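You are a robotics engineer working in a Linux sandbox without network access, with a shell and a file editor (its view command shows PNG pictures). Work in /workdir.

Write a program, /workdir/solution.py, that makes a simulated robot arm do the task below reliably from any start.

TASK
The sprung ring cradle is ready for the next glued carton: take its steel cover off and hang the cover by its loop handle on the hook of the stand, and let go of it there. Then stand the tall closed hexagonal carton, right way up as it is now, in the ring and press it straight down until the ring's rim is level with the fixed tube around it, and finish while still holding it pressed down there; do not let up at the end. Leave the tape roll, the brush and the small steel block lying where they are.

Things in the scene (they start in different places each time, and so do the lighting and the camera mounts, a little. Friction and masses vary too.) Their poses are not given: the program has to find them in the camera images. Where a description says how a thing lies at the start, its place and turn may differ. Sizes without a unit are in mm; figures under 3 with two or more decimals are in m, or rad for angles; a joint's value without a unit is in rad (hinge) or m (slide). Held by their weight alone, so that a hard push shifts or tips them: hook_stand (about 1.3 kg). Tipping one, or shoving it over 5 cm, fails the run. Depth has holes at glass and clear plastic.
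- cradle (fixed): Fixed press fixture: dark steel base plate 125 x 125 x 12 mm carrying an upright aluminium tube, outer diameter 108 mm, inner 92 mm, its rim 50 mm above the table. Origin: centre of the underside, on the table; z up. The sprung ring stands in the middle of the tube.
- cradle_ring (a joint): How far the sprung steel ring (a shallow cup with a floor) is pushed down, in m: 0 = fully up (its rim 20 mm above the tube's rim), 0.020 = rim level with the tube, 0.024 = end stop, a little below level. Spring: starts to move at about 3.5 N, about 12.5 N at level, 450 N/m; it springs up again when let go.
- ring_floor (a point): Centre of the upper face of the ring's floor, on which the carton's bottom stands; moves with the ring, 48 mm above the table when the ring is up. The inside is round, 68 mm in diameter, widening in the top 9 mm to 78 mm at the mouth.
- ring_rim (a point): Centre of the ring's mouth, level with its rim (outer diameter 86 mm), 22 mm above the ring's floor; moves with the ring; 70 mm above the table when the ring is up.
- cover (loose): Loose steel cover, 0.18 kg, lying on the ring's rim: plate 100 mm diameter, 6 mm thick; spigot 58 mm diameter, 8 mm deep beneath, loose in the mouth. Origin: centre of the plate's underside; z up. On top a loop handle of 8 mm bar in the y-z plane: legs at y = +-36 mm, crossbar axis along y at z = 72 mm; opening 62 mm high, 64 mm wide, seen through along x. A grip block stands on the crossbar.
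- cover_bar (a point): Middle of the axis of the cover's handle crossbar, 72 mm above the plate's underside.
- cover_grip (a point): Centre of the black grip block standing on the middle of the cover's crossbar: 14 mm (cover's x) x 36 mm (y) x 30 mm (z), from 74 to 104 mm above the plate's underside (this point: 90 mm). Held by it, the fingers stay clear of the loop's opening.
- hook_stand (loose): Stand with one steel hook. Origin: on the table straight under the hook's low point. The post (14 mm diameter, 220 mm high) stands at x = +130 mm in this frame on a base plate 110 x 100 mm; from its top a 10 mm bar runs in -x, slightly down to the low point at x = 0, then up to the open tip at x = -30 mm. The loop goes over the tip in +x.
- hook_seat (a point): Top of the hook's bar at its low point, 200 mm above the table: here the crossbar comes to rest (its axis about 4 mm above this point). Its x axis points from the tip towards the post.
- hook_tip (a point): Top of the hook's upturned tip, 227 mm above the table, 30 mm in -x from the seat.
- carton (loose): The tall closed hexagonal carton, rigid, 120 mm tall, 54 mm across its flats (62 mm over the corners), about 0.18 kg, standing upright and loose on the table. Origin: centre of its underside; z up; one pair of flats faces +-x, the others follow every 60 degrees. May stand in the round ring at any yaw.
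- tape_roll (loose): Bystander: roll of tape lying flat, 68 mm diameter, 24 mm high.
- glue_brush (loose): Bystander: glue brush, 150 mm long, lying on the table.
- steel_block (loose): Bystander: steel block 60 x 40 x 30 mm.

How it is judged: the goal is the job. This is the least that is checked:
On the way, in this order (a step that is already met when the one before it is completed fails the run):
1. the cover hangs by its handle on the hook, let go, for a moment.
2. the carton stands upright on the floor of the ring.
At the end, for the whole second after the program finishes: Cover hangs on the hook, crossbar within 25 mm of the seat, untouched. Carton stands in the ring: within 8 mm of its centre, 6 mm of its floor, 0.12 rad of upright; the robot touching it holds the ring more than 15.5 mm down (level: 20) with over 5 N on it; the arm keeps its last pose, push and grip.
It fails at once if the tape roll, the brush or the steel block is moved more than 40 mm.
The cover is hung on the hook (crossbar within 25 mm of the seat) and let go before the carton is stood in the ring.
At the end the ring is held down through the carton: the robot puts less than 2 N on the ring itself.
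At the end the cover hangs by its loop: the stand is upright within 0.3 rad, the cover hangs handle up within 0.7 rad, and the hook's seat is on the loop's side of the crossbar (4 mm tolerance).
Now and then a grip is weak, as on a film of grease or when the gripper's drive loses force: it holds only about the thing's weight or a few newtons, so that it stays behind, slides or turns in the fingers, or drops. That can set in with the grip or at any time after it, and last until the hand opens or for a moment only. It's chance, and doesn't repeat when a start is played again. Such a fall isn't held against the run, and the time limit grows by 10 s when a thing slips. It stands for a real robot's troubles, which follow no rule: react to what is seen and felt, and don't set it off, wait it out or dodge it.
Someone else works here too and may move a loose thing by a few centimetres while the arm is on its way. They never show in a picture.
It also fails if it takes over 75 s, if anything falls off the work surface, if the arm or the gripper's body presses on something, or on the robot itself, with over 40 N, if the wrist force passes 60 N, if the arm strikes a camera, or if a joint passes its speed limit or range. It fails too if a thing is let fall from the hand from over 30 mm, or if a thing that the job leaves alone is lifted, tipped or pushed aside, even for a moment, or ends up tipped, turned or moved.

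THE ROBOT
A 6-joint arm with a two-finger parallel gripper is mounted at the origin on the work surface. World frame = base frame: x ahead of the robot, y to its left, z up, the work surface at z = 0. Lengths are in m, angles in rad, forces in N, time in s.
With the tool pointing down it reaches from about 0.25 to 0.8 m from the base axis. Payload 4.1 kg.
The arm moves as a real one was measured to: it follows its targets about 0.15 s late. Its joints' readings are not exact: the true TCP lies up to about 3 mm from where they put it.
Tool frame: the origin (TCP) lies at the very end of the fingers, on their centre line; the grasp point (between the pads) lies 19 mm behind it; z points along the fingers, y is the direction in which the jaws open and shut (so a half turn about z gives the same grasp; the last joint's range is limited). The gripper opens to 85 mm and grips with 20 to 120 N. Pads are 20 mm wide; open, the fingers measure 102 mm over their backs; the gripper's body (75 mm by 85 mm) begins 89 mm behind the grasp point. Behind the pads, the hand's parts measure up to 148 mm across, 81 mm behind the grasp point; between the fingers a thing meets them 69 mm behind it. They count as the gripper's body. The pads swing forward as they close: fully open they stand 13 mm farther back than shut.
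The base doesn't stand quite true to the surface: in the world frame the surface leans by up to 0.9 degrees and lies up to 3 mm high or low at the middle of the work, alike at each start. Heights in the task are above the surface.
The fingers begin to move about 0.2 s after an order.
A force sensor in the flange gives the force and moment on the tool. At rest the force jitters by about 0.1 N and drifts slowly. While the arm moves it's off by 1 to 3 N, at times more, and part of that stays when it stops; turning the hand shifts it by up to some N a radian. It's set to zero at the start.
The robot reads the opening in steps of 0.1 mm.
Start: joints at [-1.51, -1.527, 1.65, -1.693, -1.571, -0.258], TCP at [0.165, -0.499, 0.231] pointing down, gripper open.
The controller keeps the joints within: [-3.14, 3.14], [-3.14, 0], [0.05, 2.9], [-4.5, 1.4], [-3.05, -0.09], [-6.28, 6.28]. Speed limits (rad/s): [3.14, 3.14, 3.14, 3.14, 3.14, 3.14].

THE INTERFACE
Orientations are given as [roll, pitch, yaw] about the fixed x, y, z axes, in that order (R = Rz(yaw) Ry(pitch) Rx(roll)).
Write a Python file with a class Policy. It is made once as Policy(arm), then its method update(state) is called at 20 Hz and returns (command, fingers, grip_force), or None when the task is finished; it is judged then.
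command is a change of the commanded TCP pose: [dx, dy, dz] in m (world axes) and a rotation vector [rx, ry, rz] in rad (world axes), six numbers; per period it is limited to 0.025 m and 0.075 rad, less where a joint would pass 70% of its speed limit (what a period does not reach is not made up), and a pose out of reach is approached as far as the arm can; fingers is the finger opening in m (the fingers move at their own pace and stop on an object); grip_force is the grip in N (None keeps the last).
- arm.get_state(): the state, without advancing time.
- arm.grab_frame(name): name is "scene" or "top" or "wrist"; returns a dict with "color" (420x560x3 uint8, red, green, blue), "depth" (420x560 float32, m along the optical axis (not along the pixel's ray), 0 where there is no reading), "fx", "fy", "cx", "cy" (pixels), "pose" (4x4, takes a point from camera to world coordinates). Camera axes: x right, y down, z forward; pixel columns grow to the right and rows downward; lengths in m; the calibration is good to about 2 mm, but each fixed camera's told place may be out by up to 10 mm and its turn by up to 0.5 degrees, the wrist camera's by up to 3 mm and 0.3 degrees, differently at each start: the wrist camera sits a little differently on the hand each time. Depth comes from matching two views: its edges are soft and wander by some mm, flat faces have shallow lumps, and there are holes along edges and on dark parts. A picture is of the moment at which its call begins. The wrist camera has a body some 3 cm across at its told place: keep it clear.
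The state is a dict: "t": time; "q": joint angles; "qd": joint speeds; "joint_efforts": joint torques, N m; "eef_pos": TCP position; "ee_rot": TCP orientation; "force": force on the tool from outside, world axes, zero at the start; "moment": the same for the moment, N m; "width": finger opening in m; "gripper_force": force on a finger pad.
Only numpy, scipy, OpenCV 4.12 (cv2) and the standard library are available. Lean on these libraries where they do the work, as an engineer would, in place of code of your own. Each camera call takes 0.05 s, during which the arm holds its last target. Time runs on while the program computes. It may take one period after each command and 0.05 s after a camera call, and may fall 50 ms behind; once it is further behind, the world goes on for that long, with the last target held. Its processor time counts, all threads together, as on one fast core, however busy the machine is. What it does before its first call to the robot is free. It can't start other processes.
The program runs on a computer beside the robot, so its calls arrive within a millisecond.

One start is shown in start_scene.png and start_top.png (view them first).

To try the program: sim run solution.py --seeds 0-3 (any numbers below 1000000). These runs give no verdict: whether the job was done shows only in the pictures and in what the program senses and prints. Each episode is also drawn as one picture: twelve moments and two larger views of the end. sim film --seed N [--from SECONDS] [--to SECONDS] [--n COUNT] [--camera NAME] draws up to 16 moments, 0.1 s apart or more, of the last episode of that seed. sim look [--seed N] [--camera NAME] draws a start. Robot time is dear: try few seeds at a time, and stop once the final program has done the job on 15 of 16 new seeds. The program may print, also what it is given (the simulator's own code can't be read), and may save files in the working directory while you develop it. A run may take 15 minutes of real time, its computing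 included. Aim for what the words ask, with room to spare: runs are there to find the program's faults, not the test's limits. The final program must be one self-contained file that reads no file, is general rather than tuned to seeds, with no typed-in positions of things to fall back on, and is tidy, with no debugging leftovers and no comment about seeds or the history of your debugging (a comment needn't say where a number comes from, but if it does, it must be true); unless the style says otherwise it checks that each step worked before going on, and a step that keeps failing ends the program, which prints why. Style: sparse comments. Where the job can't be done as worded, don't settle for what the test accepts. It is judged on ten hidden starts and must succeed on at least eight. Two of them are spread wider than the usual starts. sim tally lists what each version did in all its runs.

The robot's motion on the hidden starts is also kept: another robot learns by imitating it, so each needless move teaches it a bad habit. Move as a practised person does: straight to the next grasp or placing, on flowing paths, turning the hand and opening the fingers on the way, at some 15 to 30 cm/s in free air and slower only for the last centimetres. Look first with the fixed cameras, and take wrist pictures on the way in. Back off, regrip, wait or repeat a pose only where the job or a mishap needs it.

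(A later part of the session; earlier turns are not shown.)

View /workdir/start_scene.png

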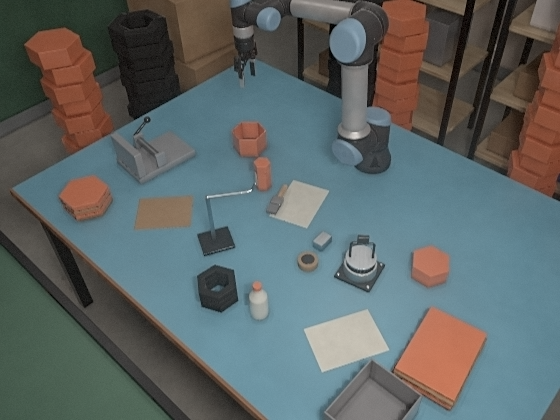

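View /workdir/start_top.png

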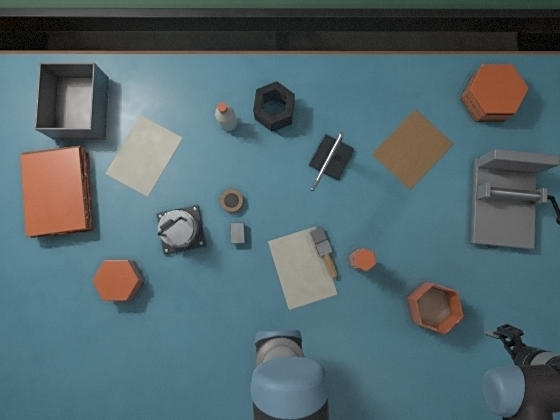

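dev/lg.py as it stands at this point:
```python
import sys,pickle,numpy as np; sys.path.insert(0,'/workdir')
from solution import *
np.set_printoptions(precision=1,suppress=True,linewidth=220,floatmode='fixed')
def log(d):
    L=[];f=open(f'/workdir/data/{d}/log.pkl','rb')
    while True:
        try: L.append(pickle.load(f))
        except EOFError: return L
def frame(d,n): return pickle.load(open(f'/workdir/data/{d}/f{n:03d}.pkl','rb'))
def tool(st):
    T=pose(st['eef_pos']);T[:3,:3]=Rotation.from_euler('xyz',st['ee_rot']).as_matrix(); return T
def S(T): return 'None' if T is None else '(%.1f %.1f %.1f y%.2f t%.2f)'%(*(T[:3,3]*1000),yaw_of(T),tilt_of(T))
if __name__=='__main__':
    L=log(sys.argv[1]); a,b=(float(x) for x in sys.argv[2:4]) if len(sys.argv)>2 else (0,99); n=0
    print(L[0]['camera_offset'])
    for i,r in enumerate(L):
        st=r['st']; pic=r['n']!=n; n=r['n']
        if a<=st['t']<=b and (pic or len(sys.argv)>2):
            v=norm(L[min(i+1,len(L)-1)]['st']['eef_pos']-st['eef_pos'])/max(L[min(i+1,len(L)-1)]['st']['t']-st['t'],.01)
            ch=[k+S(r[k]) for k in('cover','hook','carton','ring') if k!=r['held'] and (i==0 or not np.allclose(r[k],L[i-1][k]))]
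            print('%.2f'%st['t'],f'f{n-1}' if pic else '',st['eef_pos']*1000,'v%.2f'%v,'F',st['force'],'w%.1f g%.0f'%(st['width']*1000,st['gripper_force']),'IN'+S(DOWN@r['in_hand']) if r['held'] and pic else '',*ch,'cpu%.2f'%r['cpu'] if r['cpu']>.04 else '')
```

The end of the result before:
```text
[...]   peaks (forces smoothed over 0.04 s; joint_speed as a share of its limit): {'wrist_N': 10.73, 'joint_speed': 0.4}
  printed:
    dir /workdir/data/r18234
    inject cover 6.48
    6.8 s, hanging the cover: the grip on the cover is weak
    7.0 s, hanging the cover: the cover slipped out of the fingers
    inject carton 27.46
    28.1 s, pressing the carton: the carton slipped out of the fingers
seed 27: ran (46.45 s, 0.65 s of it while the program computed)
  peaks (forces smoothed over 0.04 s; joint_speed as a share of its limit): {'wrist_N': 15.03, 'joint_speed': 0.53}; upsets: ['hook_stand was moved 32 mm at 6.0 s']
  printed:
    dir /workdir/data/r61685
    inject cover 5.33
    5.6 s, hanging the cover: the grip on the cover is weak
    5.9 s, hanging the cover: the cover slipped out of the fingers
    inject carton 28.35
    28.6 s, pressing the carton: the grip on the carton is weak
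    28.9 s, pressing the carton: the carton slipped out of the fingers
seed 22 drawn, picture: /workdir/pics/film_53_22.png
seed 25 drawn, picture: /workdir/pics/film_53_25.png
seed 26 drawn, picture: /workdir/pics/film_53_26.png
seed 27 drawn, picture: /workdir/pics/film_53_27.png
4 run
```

```bash
cd /workdir; python3 dev/lg.py r53646 3.4 5.2 | cut -c1-200; python3 dev/lg.py r53646 | tail -5; python3 dev/lg.py r47151 | awk '$1>27' | cut -c1-200; python3 dev/lg.py r47151 34.6 35.2; python3 dev/lg.py r47151 39.8 41;  sim film --seed 25 --from 27 --to 40.7 --n 16 --camera wrist
```

View /workdir/pics/film_53_22.png

View /workdir/pics/film_53_27.png

```text
0.000815132370846669
3.41  [ 459.4 -228.6  148.0] v0.02 F [ 1.3 -0.2  1.2] w32.6 g63  
3.46  [ 459.3 -228.5  149.0] v0.04 F [ 1.9 -0.8 -2.6] w32.6 g63  
3.51  [ 459.2 -228.4  150.9] v0.07 F [ 1.6 -0.6 -3.4] w32.6 g63  
3.56  [ 459.1 -228.4  154.2] v0.10 F [ 1.6 -3.3 -2.8] w32.6 g62  
3.61 f11 [ 459.2 -228.4  159.0] v0.13 F [ 1.8 -1.4 -3.0] w32.6 g62 IN(0.9 0.0 -79.8 y-0.00 t0.00) 
3.71  [ 459.4 -228.6  172.0] v0.11 F [ 1.5 -2.1 -3.0] w33.3 g37  
3.76  [ 459.3 -228.3  177.6] v0.12 F [ 2.2 -0.7 -2.9] w31.7 g67  
3.81  [ 458.9 -227.5  183.6] v0.12 F [ 1.7 -1.5 -3.1] w31.7 g67  
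3.86  [ 458.4 -225.6  189.3] v0.13 F [ 2.1 -2.1 -1.6] w31.7 g67  
3.91 f12 [ 457.5 -222.2  194.6] v0.16 F [ 2.5 -1.6 -1.9] w31.7 g67 IN(0.1 0.0 -86.9 y-0.00 t0.00) 
4.01  [ 454.4 -209.3  204.1] v0.18 F [ 2.7 -1.5 -1.2] w31.7 g67  
4.06  [ 452.5 -201.4  208.1] v0.24 F [ 2.7 -2.7 -2.3] w31.7 g67  
4.11  [ 450.1 -190.8  212.8] v0.26 F [ 2.6 -2.6 -1.4] w31.7 g67  
4.16  [ 447.5 -179.0  217.4] v0.27 F [ 2.5 -1.7 -1.2] w31.7 g67  
4.21 f14 [ 444.7 -166.5  221.7] v0.24 F [ 2.2 -2.6 -1.4] w31.7 g67 IN(0.6 0.0 -87.0 y-0.00 t0.00) hook(510.9 -6.7 -4.2 y0.01 t0.00) ring(460.7 -230.1 -1.4 y-0.00 t0.00) cpu0.05
4.36  [ 436.8 -132.7  231.7] v0.14 F [ 2.2 -0.9 -1.1] w31.7 g67  
4.41  [ 435.0 -126.1  233.3] v0.17 F [ 1.4 -2.1 -2.9] w31.7 g67  
4.46  [ 433.0 -118.2  234.9] v0.19 F [ 1.5 -0.7 -2.3] w31.7 g67  
4.51  [ 430.7 -109.3  236.3] v0.19 F [ 1.8 -0.1 -1.7] w31.7 g67  
4.56  [ 428.2 -100.3  237.1] v0.18 F [ 2.2 -0.7  0.6] w36.9 g0  
4.61 f15 [425.6 -91.8 237.1] v0.19 F [ 1.9 -1.0  0.5] w37.7 g0 IN(0.1 0.0 -103.2 y-0.00 t0.00) 
4.71  [419.3 -74.2 232.4] v0.18 F [ 2.3 -0.5  0.6] w31.7 g0  
4.76  [416.2 -66.5 229.5] v0.20 F [ 1.7 -1.4  0.9] w24.2 g0  
4.81  [412.8 -57.8 225.5] v0.20 F [ 1.4 -0.1  1.1] w16.8 g0  
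4.86  [409.4 -49.7 221.0] v0.16 F [1.9 1.0 0.9] w9.3 g0  
4.91  [406.7 -43.5 217.0] v0.11 F [ 1.8  0.7 -0.3] w1.8 g0  
4.96  [404.9 -39.2 214.0] v0.07 F [ 1.9  0.1 -0.4] w0.0 g0  
5.01  [403.7 -36.5 212.0] v0.04 F [ 2.2 -0.4  0.2] w6.0 g0  
5.06  [402.9 -34.8 210.8] v0.03 F [ 2.0 -0.4 -0.1] w13.5 g0  
5.11  [402.6 -33.9 210.1] v0.02 F [ 1.8 -0.7 -0.1] w21.0 g0  
5.16  [402.3 -33.3 209.6] v0.01 F [ 1.7 -0.7  0.1] w28.4 g0  
4.61 f15 [425.6 -91.8 237.1] v0.19 F [ 1.9 -1.0  0.5] w37.7 g0 IN(0.1 0.0 -103.2 y-0.00 t0.00) 
5.51 f16 [402.0 -32.6 209.0] v0.00 F [ 2.2 -0.8  0.6] w81.0 g0  cpu0.24
5.91 f17 [402.0 -32.6 208.9] v0.00 F [ 2.1 -0.7  0.2] w85.0 g0  
7.26 f18 [395.9 -92.7 269.8] v0.00 F [ 1.9 -0.6 -0.1] w85.0 g0  cpu0.25
7.66 f20 [395.8 -93.5 270.0] v0.00 F [ 1.7 -0.3 -0.2] w85.0 g0  cover(466.6 28.2 43.1 y2.13 t1.98) 
27.19 f74 [ 485.1 -165.9  189.1] v0.24 F [1.3 1.0 0.6] w57.4 g0 IN(5.9 0.0 -97.9 y-0.00 t0.00) 
28.19 f75 [ 456.5 -230.8  188.6] v0.00 F [0.4 0.5 0.2] w80.7 g0  cpu0.08
28.39 f77 [ 456.6 -230.8  188.6] v0.00 F [0.4 0.7 0.2] w85.0 g0  carton(532.6 -145.8 28.3 y-2.64 t1.58) 
28.79 f78 [ 454.1 -223.7  179.7] v0.14 F [ 1.5 -0.9  2.0] w85.0 g0  carton(534.4 -145.3 28.2 y-1.75 t1.58) 
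29.09 f79 [ 444.1 -194.5  143.5] v0.19 F [1.8 0.1 0.4] w85.0 g0  carton(536.4 -145.8 27.6 y-2.22 t1.58) 
29.29 f80 [ 438.3 -174.6  118.0] v0.16 F [ 0.1 -0.1  0.7] w85.0 g0  carton(536.4 -144.9 27.0 y-2.42 t1.58) 
29.49 f81 [ 443.8 -163.5   92.3] v0.14 F [-0.2  0.3  1.0] w85.0 g0  carton(537.6 -144.1 26.7 y-2.19 t1.58) 
29.69 f82 [ 457.2 -160.4   69.6] v0.14 F [ 0.5 -0.4  0.9] w85.0 g0  carton(538.5 -144.7 26.5 y-2.45 t1.58) 
29.89 f83 [ 472.4 -159.0   48.2] v0.13 F [ 0.2 -0.3  0.8] w85.0 g0  carton(533.8 -144.5 26.3 y-2.44 t1.58) 
31.14 f84 [ 494.1 -157.2   20.5] v0.09 F [ 0.3 -0.2 -3.0] w57.9 g64 IN(41.4 0.0 -13.8 y1.59 t0.97) 
31.44 f85 [ 494.2 -157.3   45.3] v0.08 F [-0.2 -0.7 -2.2] w57.9 g64 IN(41.4 0.0 -13.8 y1.59 t0.97) 
31.74 f86 [ 494.5 -157.7   67.1] v0.08 F [-0.1 -0.1 -2.4] w57.9 g64 IN(41.4 0.0 -13.8 y1.59 t0.97) 
32.04 f87 [ 498.5 -158.9   88.7] v0.08 F [ 0.1 -1.0 -1.9] w57.9 g64 IN(41.4 0.0 -13.8 y1.59 t0.97) 
32.34 f88 [ 508.2 -162.3  108.7] v0.08 F [ 0.3 -0.9 -2.8] w57.9 g64 IN(41.4 0.0 -13.8 y1.59 t0.97) 
32.64 f89 [ 522.3 -167.1  126.4] v0.08 F [-0.7 -1.1 -2.1] w57.9 g64 IN(41.4 0.0 -13.8 y1.59 t0.97) 
32.94 f90 [ 540.2 -173.3  140.8] v0.08 F [-0.6 -0.4 -2.0] w57.9 g64 IN(41.4 0.0 -13.8 y1.59 t0.97) 
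33.24 f91 [ 563.0 -181.1  146.9] v0.09 F [-0.3  0.2 -2.6] w57.9 g64 IN(41.4 0.0 -13.8 y1.59 t0.97) 
33.54 f92 [ 582.6 -187.6  142.9] v0.03 F [ 0.7  1.0 -2.5] w57.9 g64 IN(41.4 0.0 -13.8 y1.59 t0.97) 
33.89 f93 [ 587.0 -188.8  130.2] v0.15 F [ 0.2 -0.1 -0.1] w57.9 g64 IN(41.4 0.0 -13.8 y1.59 t0.97) 
34.19 f94 [ 587.0 -188.8   84.6] v0.13 F [ 0.3  0.0 -1.5] w57.9 g64 IN(41.4 0.0 -13.8 y1.59 t0.97) 
34.49 f95 [ 586.9 -188.8   52.5] v0.04 F [ 1.2 -0.2 -2.5] w57.9 g64 IN(41.4 0.0 -13.8 y1.59 t0.97) 
35.19 f96 [ 591.4 -207.1   43.1] v0.02 F [ 0.1  0.1 -0.1] w85.0 g0  cpu0.11
35.45 f97 [ 592.0 -209.8   42.3] v0.00 F [0.5 0.4 0.3] w85.0 g0  carton(599.0 -187.2 -14.2 y0.54 t0.01) 
35.80 f98 [ 592.0 -209.3   53.4] v0.14 F [ 2.4  0.9 -2.3] w85.0 g0  
36.10 f99 [ 593.1 -208.3   98.2] v0.18 F [ 1.0 -0.6 -1.0] w85.0 g0  
36.40 f100 [ 594.6 -206.3  147.8] v0.14 F [-0.4 -0.1  0.4] w85.0 g0  
36.60 f101 [ 595.6 -205.0  169.6] v0.04 F [ 0.1 -0.5  1.2] w85.0 g0  
36.80 f102 [ 599.0 -200.7  167.8] v0.13 F [1.3 0.8 2.0] w85.0 g0  carton(596.0 -187.9 1.3 y0.56 t0.01) 
37.00 f103 [ 600.0 -197.8  145.8] v0.08 F [-0.1 -0.6  1.1] w85.0 g0  carton(596.2 -188.1 2.7 y0.57 t0.01) 
37.20 f104 [ 598.8 -198.4  129.1] v0.12 F [ 1.1 -0.2  0.4] w85.0 g0  carton(596.0 -188.2 2.4 y0.54 t0.01) 
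37.40 f105 [ 598.5 -198.6  106.4] v0.12 F [-0.5 -0.1  1.8] w85.0 g0  
38.50 f106 [ 598.0 -198.3   85.3] v0.15 F [ 0.4 -0.1 -3.3] w52.1 g65 IN(4.5 0.0 -72.4 y-0.00 t0.00) 
38.80 f107 [ 593.9 -200.6  130.1] v0.17 F [ 1.3  0.1 -2.3] w52.1 g65 IN(4.1 0.0 -72.2 y-0.00 t0.00) 
39.10 f108 [ 552.0 -216.8  171.8] v0.27 F [ 1.1 -0.1 -2.4] w52.1 g65 IN(4.5 0.0 -72.4 y-0.00 t0.01) 
39.40 f109 [ 481.8 -242.9  189.4] v0.22 F [ 2.2 -0.3 -0.9] w52.1 g65 IN(4.3 0.0 -72.3 y-0.00 t0.00) 
39.60 f110 [ 446.2 -255.8  183.2] v0.13 F [ 0.8  0.4 -1.3] w52.1 g65 IN(4.3 0.0 -72.3 y-0.00 t0.00) 
39.80 f111 [ 429.9 -261.8  167.7] v0.12 F [-0.8 -0.7 -1.5] w52.1 g65 IN(4.2 0.0 -72.3 y-0.00 t0.00) ring(428.2 -251.3 1.1 y-0.00 t0.00) 
40.00 f112 [ 427.1 -262.8  146.2] v0.08 F [ 0.6 -0.3 -2.2] w52.1 g65 IN(4.1 0.0 -72.3 y-0.00 t0.00) 
40.40 f113 [ 427.2 -263.7  126.2] v0.03 F [-0.7  2.4 10.2] w52.1 g66 IN(4.1 0.0 -72.2 y-0.00 t0.00) 
0.0033498156164199176
34.64  [ 588.2 -190.1   48.5] v0.04 F [-7.7  7.5 45.7] w57.9 g67  
34.69  [ 589.2 -192.0   48.6] v0.07 F [-3.6 10.3 42.4] w57.9 g67  
34.74  [ 590.2 -195.2   48.8] v0.05 F [-1.7  8.0 36.7] w57.9 g66  
34.79  [ 590.7 -197.6   48.8] v0.03 F [-1.6  7.2 34.5] w57.9 g66  
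34.84  [ 591.0 -199.0   48.9] v0.02 F [-1.1  7.2 33.7] w57.9 g66  
34.89  [ 590.7 -199.6   47.9] v0.04 F [ 0.9 -1.6  2.5] w63.8 g0  
34.94  [ 589.9 -199.5   46.1] v0.01 F [ 0.5  0.1 -0.5] w71.3 g0  
34.99  [ 589.8 -199.6   45.6] v0.00 F [ 0.7 -0.4  0.5] w78.9 g0  
35.04  [ 589.8 -199.8   45.5] v0.04 F [0.2 0.9 0.6] w84.6 g0  
35.09  [ 590.4 -201.6   45.0] v0.07 F [0.4 1.1 1.1] w85.0 g0  
35.14  [ 591.1 -204.8   44.0] v0.05 F [ 0.7 -0.1  0.3] w85.0 g0  
35.19 f96 [ 591.4 -207.1   43.1] v0.02 F [ 0.1  0.1 -0.1] w85.0 g0  cpu0.11
0.0033498156164199176
39.80 f111 [ 429.9 -261.8  167.7] v0.12 F [-0.8 -0.7 -1.5] w52.1 g65 IN(4.2 0.0 -72.3 y-0.00 t0.00) ring(428.2 -251.3 1.1 y-0.00 t0.00) 
39.90  [ 427.7 -262.3  155.8] v0.09 F [ 0.4  0.1 -2.6] w52.1 g65  
39.95  [ 427.3 -262.5  151.1] v0.10 F [ 1.2 -0.1 -1.8] w52.1 g65  
40.00 f112 [ 427.1 -262.8  146.2] v0.08 F [ 0.6 -0.3 -2.2] w52.1 g65 IN(4.1 0.0 -72.3 y-0.00 t0.00) 
40.10  [ 427.0 -263.2  138.3] v0.05 F [0.4 1.4 4.3] w52.1 g65  
40.15  [ 427.1 -263.4  135.7] v0.05 F [0.1 1.7 5.5] w52.1 g65  
40.20  [ 427.1 -263.5  133.4] v0.04 F [-0.3  1.8  6.7] w52.1 g65  
40.25  [ 427.1 -263.6  131.4] v0.03 F [-0.3  2.2  7.0] w52.1 g66  
40.30  [ 427.1 -263.7  129.8] v0.03 F [-0.0  1.6  8.4] w52.1 g66  
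40.35  [ 427.2 -263.7  128.1] v0.04 F [-1.1  1.9  9.3] w52.1 g66  
40.40 f113 [ 427.2 -263.7  126.2] v0.03 F [-0.7  2.4 10.2] w52.1 g66 IN(4.1 0.0 -72.2 y-0.00 t0.00) 
40.50  [ 427.2 -263.8  122.9] v0.03 F [-0.7  2.1 10.9] w52.1 g66  
40.55  [ 427.3 -263.8  121.5] v0.03 F [-1.0  2.4 11.4] w52.1 g66  
40.60  [ 427.3 -263.8  120.1] v0.03 F [-1.2  3.5 12.9] w52.1 g66  
40.65  [ 427.4 -263.9  118.4] v0.02 F [-3.3  6.0 29.8] w52.1 g68  
40.70  [ 428.0 -264.6  117.8] v0.02 F [-5.2  7.1 47.8] w52.1 g70  
40.75  [ 428.6 -265.2  117.5] v0.00 F [-7.3  8.8 59.6] w52.1 g71  
picture: /workdir/pics/part_2_25.png
```

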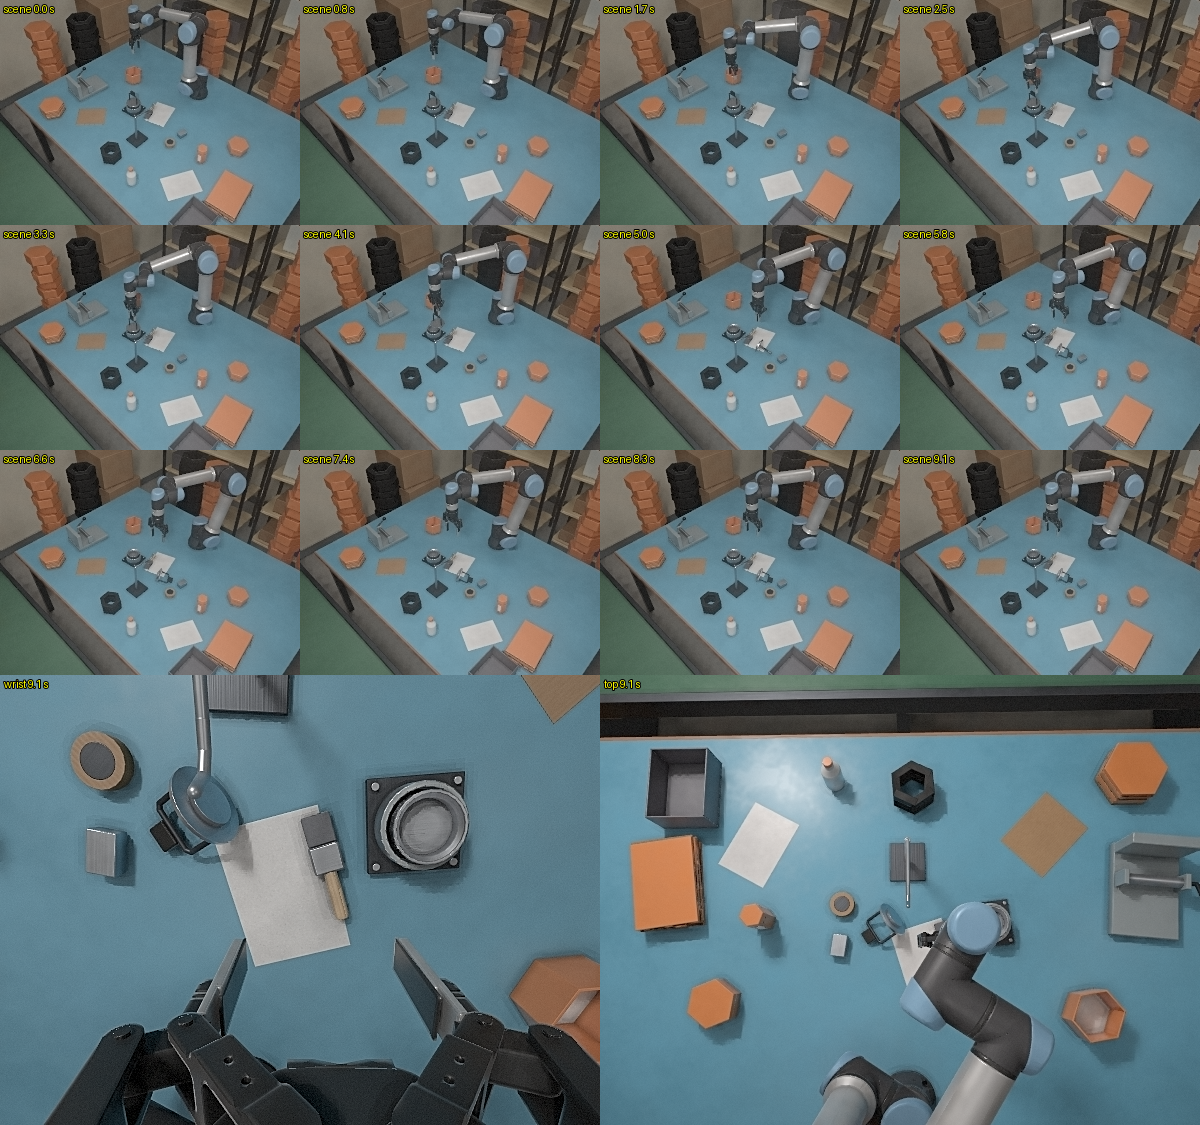

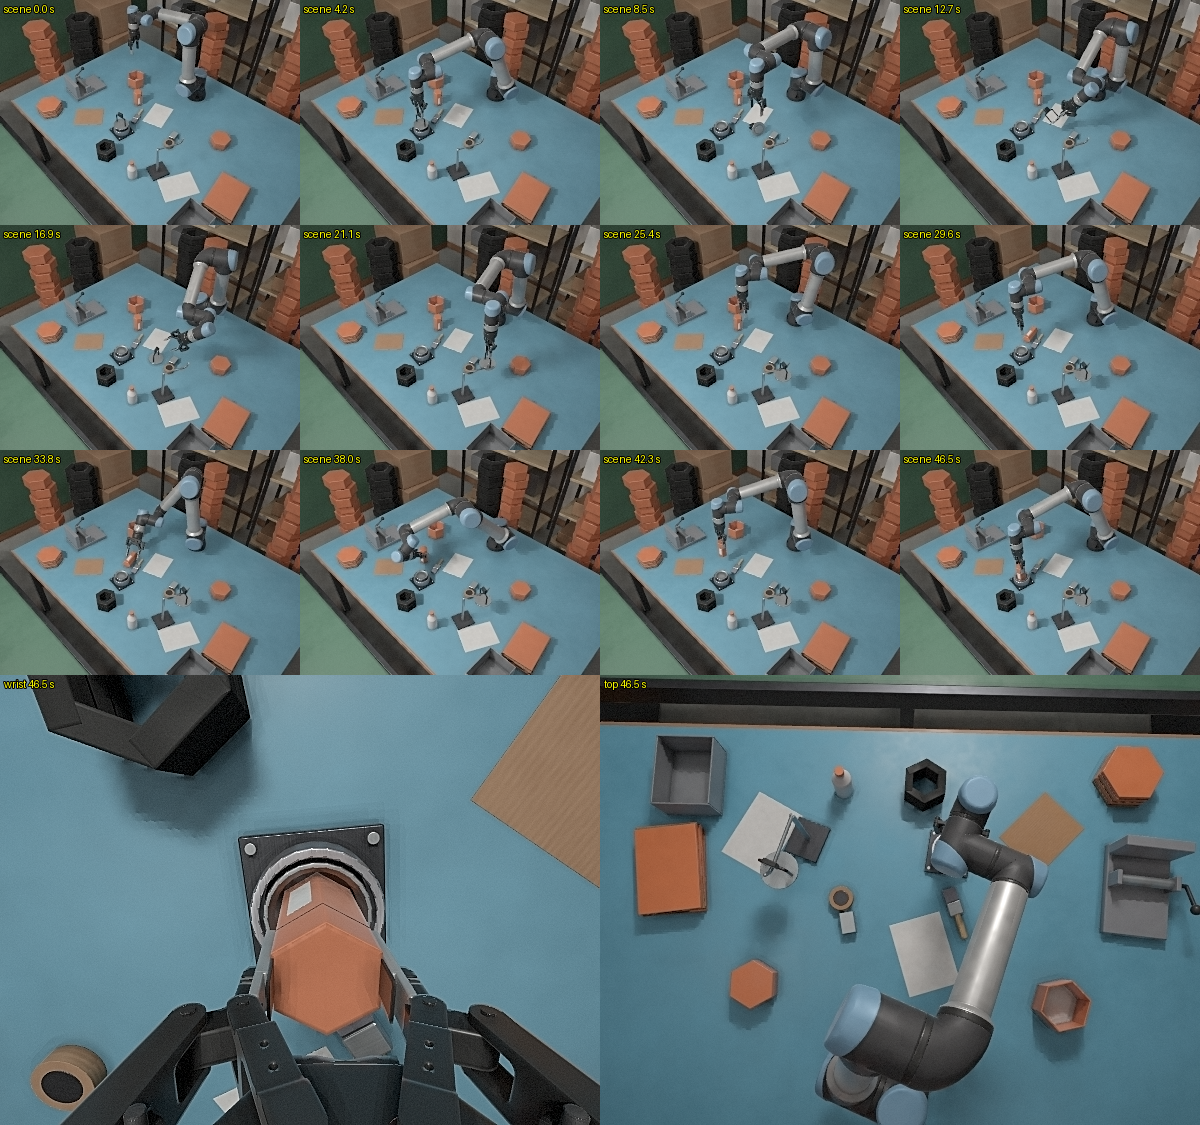

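```bash
cd /workdir/dev; python3 -c "
from lg import *
for r in log('r47151'):
    st=r['st']
    if 33.5<st['t']<35.3 or 37.9<st['t']<38.2: print(round(st['t'],2),r['target'][:3,3]*1000,st['eef_pos']*1000,np.round(turn_between(tool(st),r['target'])*1000),st['force'],st['q'].round(2).tolist())
"
```

```text
33.54 [ 584.8 -178.7  143.9] [ 582.6 -187.6  142.9] [-50.0  34.0  14.0] [ 0.7  1.0 -2.5] [-0.16, -0.99, 1.36, -1.53, -2.39, -1.02]
33.64 [ 584.8 -178.7  140.9] [ 585.4 -188.3  141.7] [-27.0  -4.0  -7.0] [ 0.4  0.4 -2.1] [-0.15, -0.97, 1.34, -1.5, -2.42, -1.01]
33.69 [ 584.8 -178.7  136.4] [ 586.1 -188.5  141.3] [-21.0 -12.0 -12.0] [ 0.3 -0.1 -1.5] [-0.15, -0.96, 1.34, -1.49, -2.43, -1.01]
33.74 [ 584.8 -178.7  130.4] [ 586.6 -188.6  140.3] [-18.0 -17.0 -15.0] [ 0.4 -0.0 -0.7] [-0.15, -0.96, 1.34, -1.49, -2.44, -1.01]
33.79 [ 584.8 -178.7  122.9] [ 586.8 -188.7  138.3] [-17.0 -19.0 -16.0] [ 0.6  0.4 -0.5] [-0.15, -0.95, 1.34, -1.49, -2.44, -1.01]
33.84 [ 584.8 -178.7  108.3] [ 586.9 -188.8  134.9] [-16.0 -19.0 -16.0] [ 0.5  0.2 -0.7] [-0.15, -0.95, 1.35, -1.5, -2.44, -1.01]
33.89 [ 584.8 -178.7   95.4] [ 587.0 -188.8  130.2] [-16.0 -19.0 -16.0] [ 0.2 -0.1 -0.1] [-0.15, -0.94, 1.35, -1.51, -2.44, -1.01]
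33.99 [ 584.8 -178.7   88.1] [ 587.0 -188.8  115.3] [-16.0 -21.0 -17.0] [ 1.2  0.0 -2.0] [-0.14, -0.93, 1.37, -1.53, -2.44, -1.01]
34.04 [ 584.8 -178.7   81.6] [ 587.1 -188.9  108.0] [-15.0 -21.0 -17.0] [ 1.2  0.2 -0.3] [-0.14, -0.92, 1.37, -1.55, -2.44, -1.01]
34.09 [ 584.8 -178.7   75.1] [ 587.1 -188.9   99.9] [-15.0 -22.0 -17.0] [ 0.4  0.8 -2.2] [-0.14, -0.91, 1.38, -1.57, -2.44, -1.01]
34.14 [ 584.8 -178.7   66.6] [ 587.0 -188.9   92.0] [-15.0 -23.0 -18.0] [ 0.4  0.7 -2.5] [-0.14, -0.9, 1.39, -1.58, -2.44, -1.01]
34.19 [ 584.8 -178.7   59.7] [ 587.0 -188.8   84.6] [-14.0 -23.0 -18.0] [ 0.3  0.0 -1.5] [-0.14, -0.89, 1.4, -1.6, -2.45, -1.01]
34.29 [ 584.8 -178.7   55.6] [ 586.9 -188.8   71.1] [-14.0 -24.0 -18.0] [ 0.9 -0.5 -1.6] [-0.14, -0.88, 1.41, -1.62, -2.45, -1.01]
34.34 [ 584.8 -178.7   52.2] [ 586.9 -188.8   66.0] [-14.0 -24.0 -18.0] [ 0.7 -0.2 -0.7] [-0.14, -0.87, 1.41, -1.63, -2.45, -1.01]
34.39 [ 584.8 -178.7   49.5] [ 586.9 -188.8   61.0] [-14.0 -24.0 -18.0] [ 0.1  0.2 -1.8] [-0.14, -0.87, 1.41, -1.64, -2.45, -1.01]
34.44 [ 584.8 -178.7   47.2] [ 586.9 -188.8   56.4] [-14.0 -25.0 -19.0] [ 0.2  0.1 -2.8] [-0.14, -0.86, 1.42, -1.65, -2.45, -1.01]
34.49 [ 584.8 -178.7   45.4] [ 586.9 -188.8   52.5] [-14.0 -25.0 -19.0] [ 1.2 -0.2 -2.5] [-0.14, -0.86, 1.42, -1.66, -2.45, -1.01]
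34.59 [ 587.6 -189.6   48.8] [ 587.6 -189.6   48.8] [-10.0 -23.0 -20.0] [-5.7  4.9 33.9] [-0.14, -0.85, 1.42, -1.67, -2.45, -1.01]
34.64 [ 587.6 -189.6   48.8] [ 588.2 -190.1   48.5] [ -8.0 -22.0 -21.0] [-7.7  7.5 45.7] [-0.14, -0.85, 1.42, -1.67, -2.45, -1.01]
34.69 [ 587.6 -189.6   48.8] [ 589.2 -192.0   48.6] [ -7.0 -21.0 -22.0] [-3.6 10.3 42.4] [-0.15, -0.85, 1.42, -1.68, -2.45, -1.02]
34.74 [ 587.6 -189.6   48.8] [ 590.2 -195.2   48.8] [ -8.0 -20.0 -22.0] [-1.7  8.0 36.7] [-0.15, -0.85, 1.42, -1.68, -2.45, -1.02]
34.79 [ 587.6 -189.6   48.8] [ 590.7 -197.6   48.8] [ -8.0 -20.0 -21.0] [-1.6  7.2 34.5] [-0.15, -0.85, 1.42, -1.68, -2.46, -1.03]
34.84 [ 587.6 -189.6   48.8] [ 591.0 -199.0   48.9] [ -8.0 -20.0 -21.0] [-1.1  7.2 33.7] [-0.16, -0.85, 1.42, -1.69, -2.46, -1.03]
34.89 [ 587.6 -189.6   48.8] [ 590.7 -199.6   47.9] [-10.0 -21.0 -20.0] [ 0.9 -1.6  2.5] [-0.16, -0.84, 1.42, -1.69, -2.46, -1.03]
34.94 [ 587.6 -189.6   48.8] [ 589.9 -199.5   46.1] [-13.0 -23.0 -19.0] [ 0.5  0.1 -0.5] [-0.16, -0.84, 1.42, -1.69, -2.45, -1.03]
34.99 [ 589.8 -199.6   45.6] [ 589.8 -199.6   45.6] [-13.0 -24.0 -19.0] [ 0.7 -0.4  0.5] [-0.16, -0.84, 1.42, -1.69, -2.45, -1.03]
35.04 [ 589.8 -199.6   45.6] [ 589.8 -199.8   45.5] [-13.0 -24.0 -19.0] [0.2 0.9 0.6] [-0.16, -0.84, 1.42, -1.69, -2.45, -1.03]
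35.09 [ 589.8 -199.6   45.6] [ 590.4 -201.6   45.0] [-13.0 -24.0 -19.0] [0.4 1.1 1.1] [-0.16, -0.84, 1.42, -1.69, -2.45, -1.04]
35.14 [ 589.8 -199.6   45.6] [ 591.1 -204.8   44.0] [-13.0 -24.0 -19.0] [ 0.7 -0.1  0.3] [-0.17, -0.84, 1.42, -1.7, -2.46, -1.04]
35.19 [ 589.8 -199.6   45.6] [ 591.4 -207.1   43.1] [-13.0 -24.0 -19.0] [ 0.1  0.1 -0.1] [-0.17, -0.83, 1.42, -1.7, -2.46, -1.05]
37.95 [ 596.0 -188.2   77.4] [ 598.2 -198.5   74.3] [ -0.0  -0.0 -33.0] [0.6 0.1 0.7] [-0.53, -1.18, 1.63, -2.03, -1.57, -1.11]
38.0 [ 596.0 -188.2   77.4] [ 598.2 -198.4   74.2] [ -0.0  -0.0 -33.0] [0.4 0.1 0.4] [-0.53, -1.18, 1.63, -2.03, -1.57, -1.11]
38.05 [ 596.0 -188.2   77.4] [ 598.2 -198.4   74.2] [ -0.0  -0.0 -33.0] [0.2 0.4 1.0] [-0.53, -1.17, 1.63, -2.03, -1.57, -1.11]
38.1 [ 596.0 -188.2   77.4] [ 598.2 -198.4   74.1] [ -0.0  -0.0 -33.0] [0.3 0.5 0.7] [-0.53, -1.17, 1.63, -2.03, -1.57, -1.11]
38.15 [ 596.0 -188.2   77.4] [ 598.6 -198.7   74.8] [  1.0   1.0 -33.0] [-0.3  1.3  9.3] [-0.53, -1.18, 1.63, -2.03, -1.57, -1.11]
```

```bash
cd /workdir/dev; cat > t8.py <<'E'
from lg import *
np.set_printoptions(precision=4)
DH=[(0.1625,0,np.pi/2),(0,-0.425,0),(0,-0.3922,0),(0.1333,0,np.pi/2),(0.0997,0,-np.pi/2),(0.0996,0,0)]
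def frames(q):
    F=[pose(yaw=np.pi)]
    for a,(d,r,al) in zip(q,DH):
        X=np.eye(4); X[:3,:3]=Rotation.from_euler('x',al).as_matrix(); X[0,3]=r
        F.append(F[-1]@pose([0,0,d],a)@X)
    return np.array(F)
L=log('r47151')
for r in L[::110]: print((inv(frames(r['st']['q'])[-1])@tool(r['st']))[:3].ravel())
for d in ('r47151','r61408','r74309'):
  L=log(d); out=[]
  for a,b in zip(L,L[1:]):
    F=frames(b['st']['q'])[:6]; z=F[:,:3,2]; J=np.c_[np.cross(z,b['st']['eef_pos']-F[:,:3,3]),z].T
    dq=np.linalg.solve(J,np.r_[b['target'][:3,3]-a['target'][:3,3],turn_between(a['target'],b['target'])])
    if abs(dq).max()>.09: out.append((round(b['st']['t'],2),int(abs(dq).argmax()),float(abs(dq).max().round(3))))
  print(d,out)
E
python3 t8.py
```

```text
[ 0.0000  1.0000  0.0000 -0.0007 -1.0000  0.0000 -0.0000 -0.0003 -0.0000 -0.0000  1.0000  0.2084]
[ 0.0000  1.0000  0.0000 -0.0006 -1.0000  0.0000 -0.0000 -0.0003 -0.0000 -0.0000  1.0000  0.2084]
[ 0.0000  1.0000 -0.0000 -0.0001 -1.0000  0.0000 -0.0000  0.0003 -0.0000 -0.0000  1.0000  0.2082]
[ 0.0000  1.0000  0.0000 -0.0004 -1.0000  0.0000  0.0000 -0.0006  0.0000 -0.0000  1.0000  0.2084]
[ 0.0000  1.0000  0.0000 -0.0004 -1.0000  0.0000  0.0000 -0.0006  0.0000 -0.0000  1.0000  0.2083]
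[ 0.0000  1.0000 -0.0000 -0.0001 -1.0000  0.0000  0.0000 -0.0005  0.0000  0.0000  1.0000  0.2082]
[ 0.0000  1.0000  0.0000 -0.0001 -1.0000  0.0000  0.0000 -0.0007  0.0000 -0.0000  1.0000  0.2084]
r47151 [(15.84, 5, 0.091), (16.09, 5, 0.098), (16.14, 5, 0.099), (16.29, 5, 0.102), (16.34, 5, 0.103), (16.49, 5, 0.105), (16.54, 5, 0.106), (16.69, 5, 0.106), (16.74, 5, 0.104), (16.89, 5, 0.096), (16.94, 5, 0.094), (17.09, 5, 0.09), (19.34, 5, 0.105), (19.39, 5, 0.11), (19.64, 5, 0.126), (19.69, 5, 0.129), (19.94, 5, 0.128), (19.99, 5, 0.125)]
r61408 [(10.03, 5, 0.092)]
r74309 [(10.34, 5, 0.09)]
```

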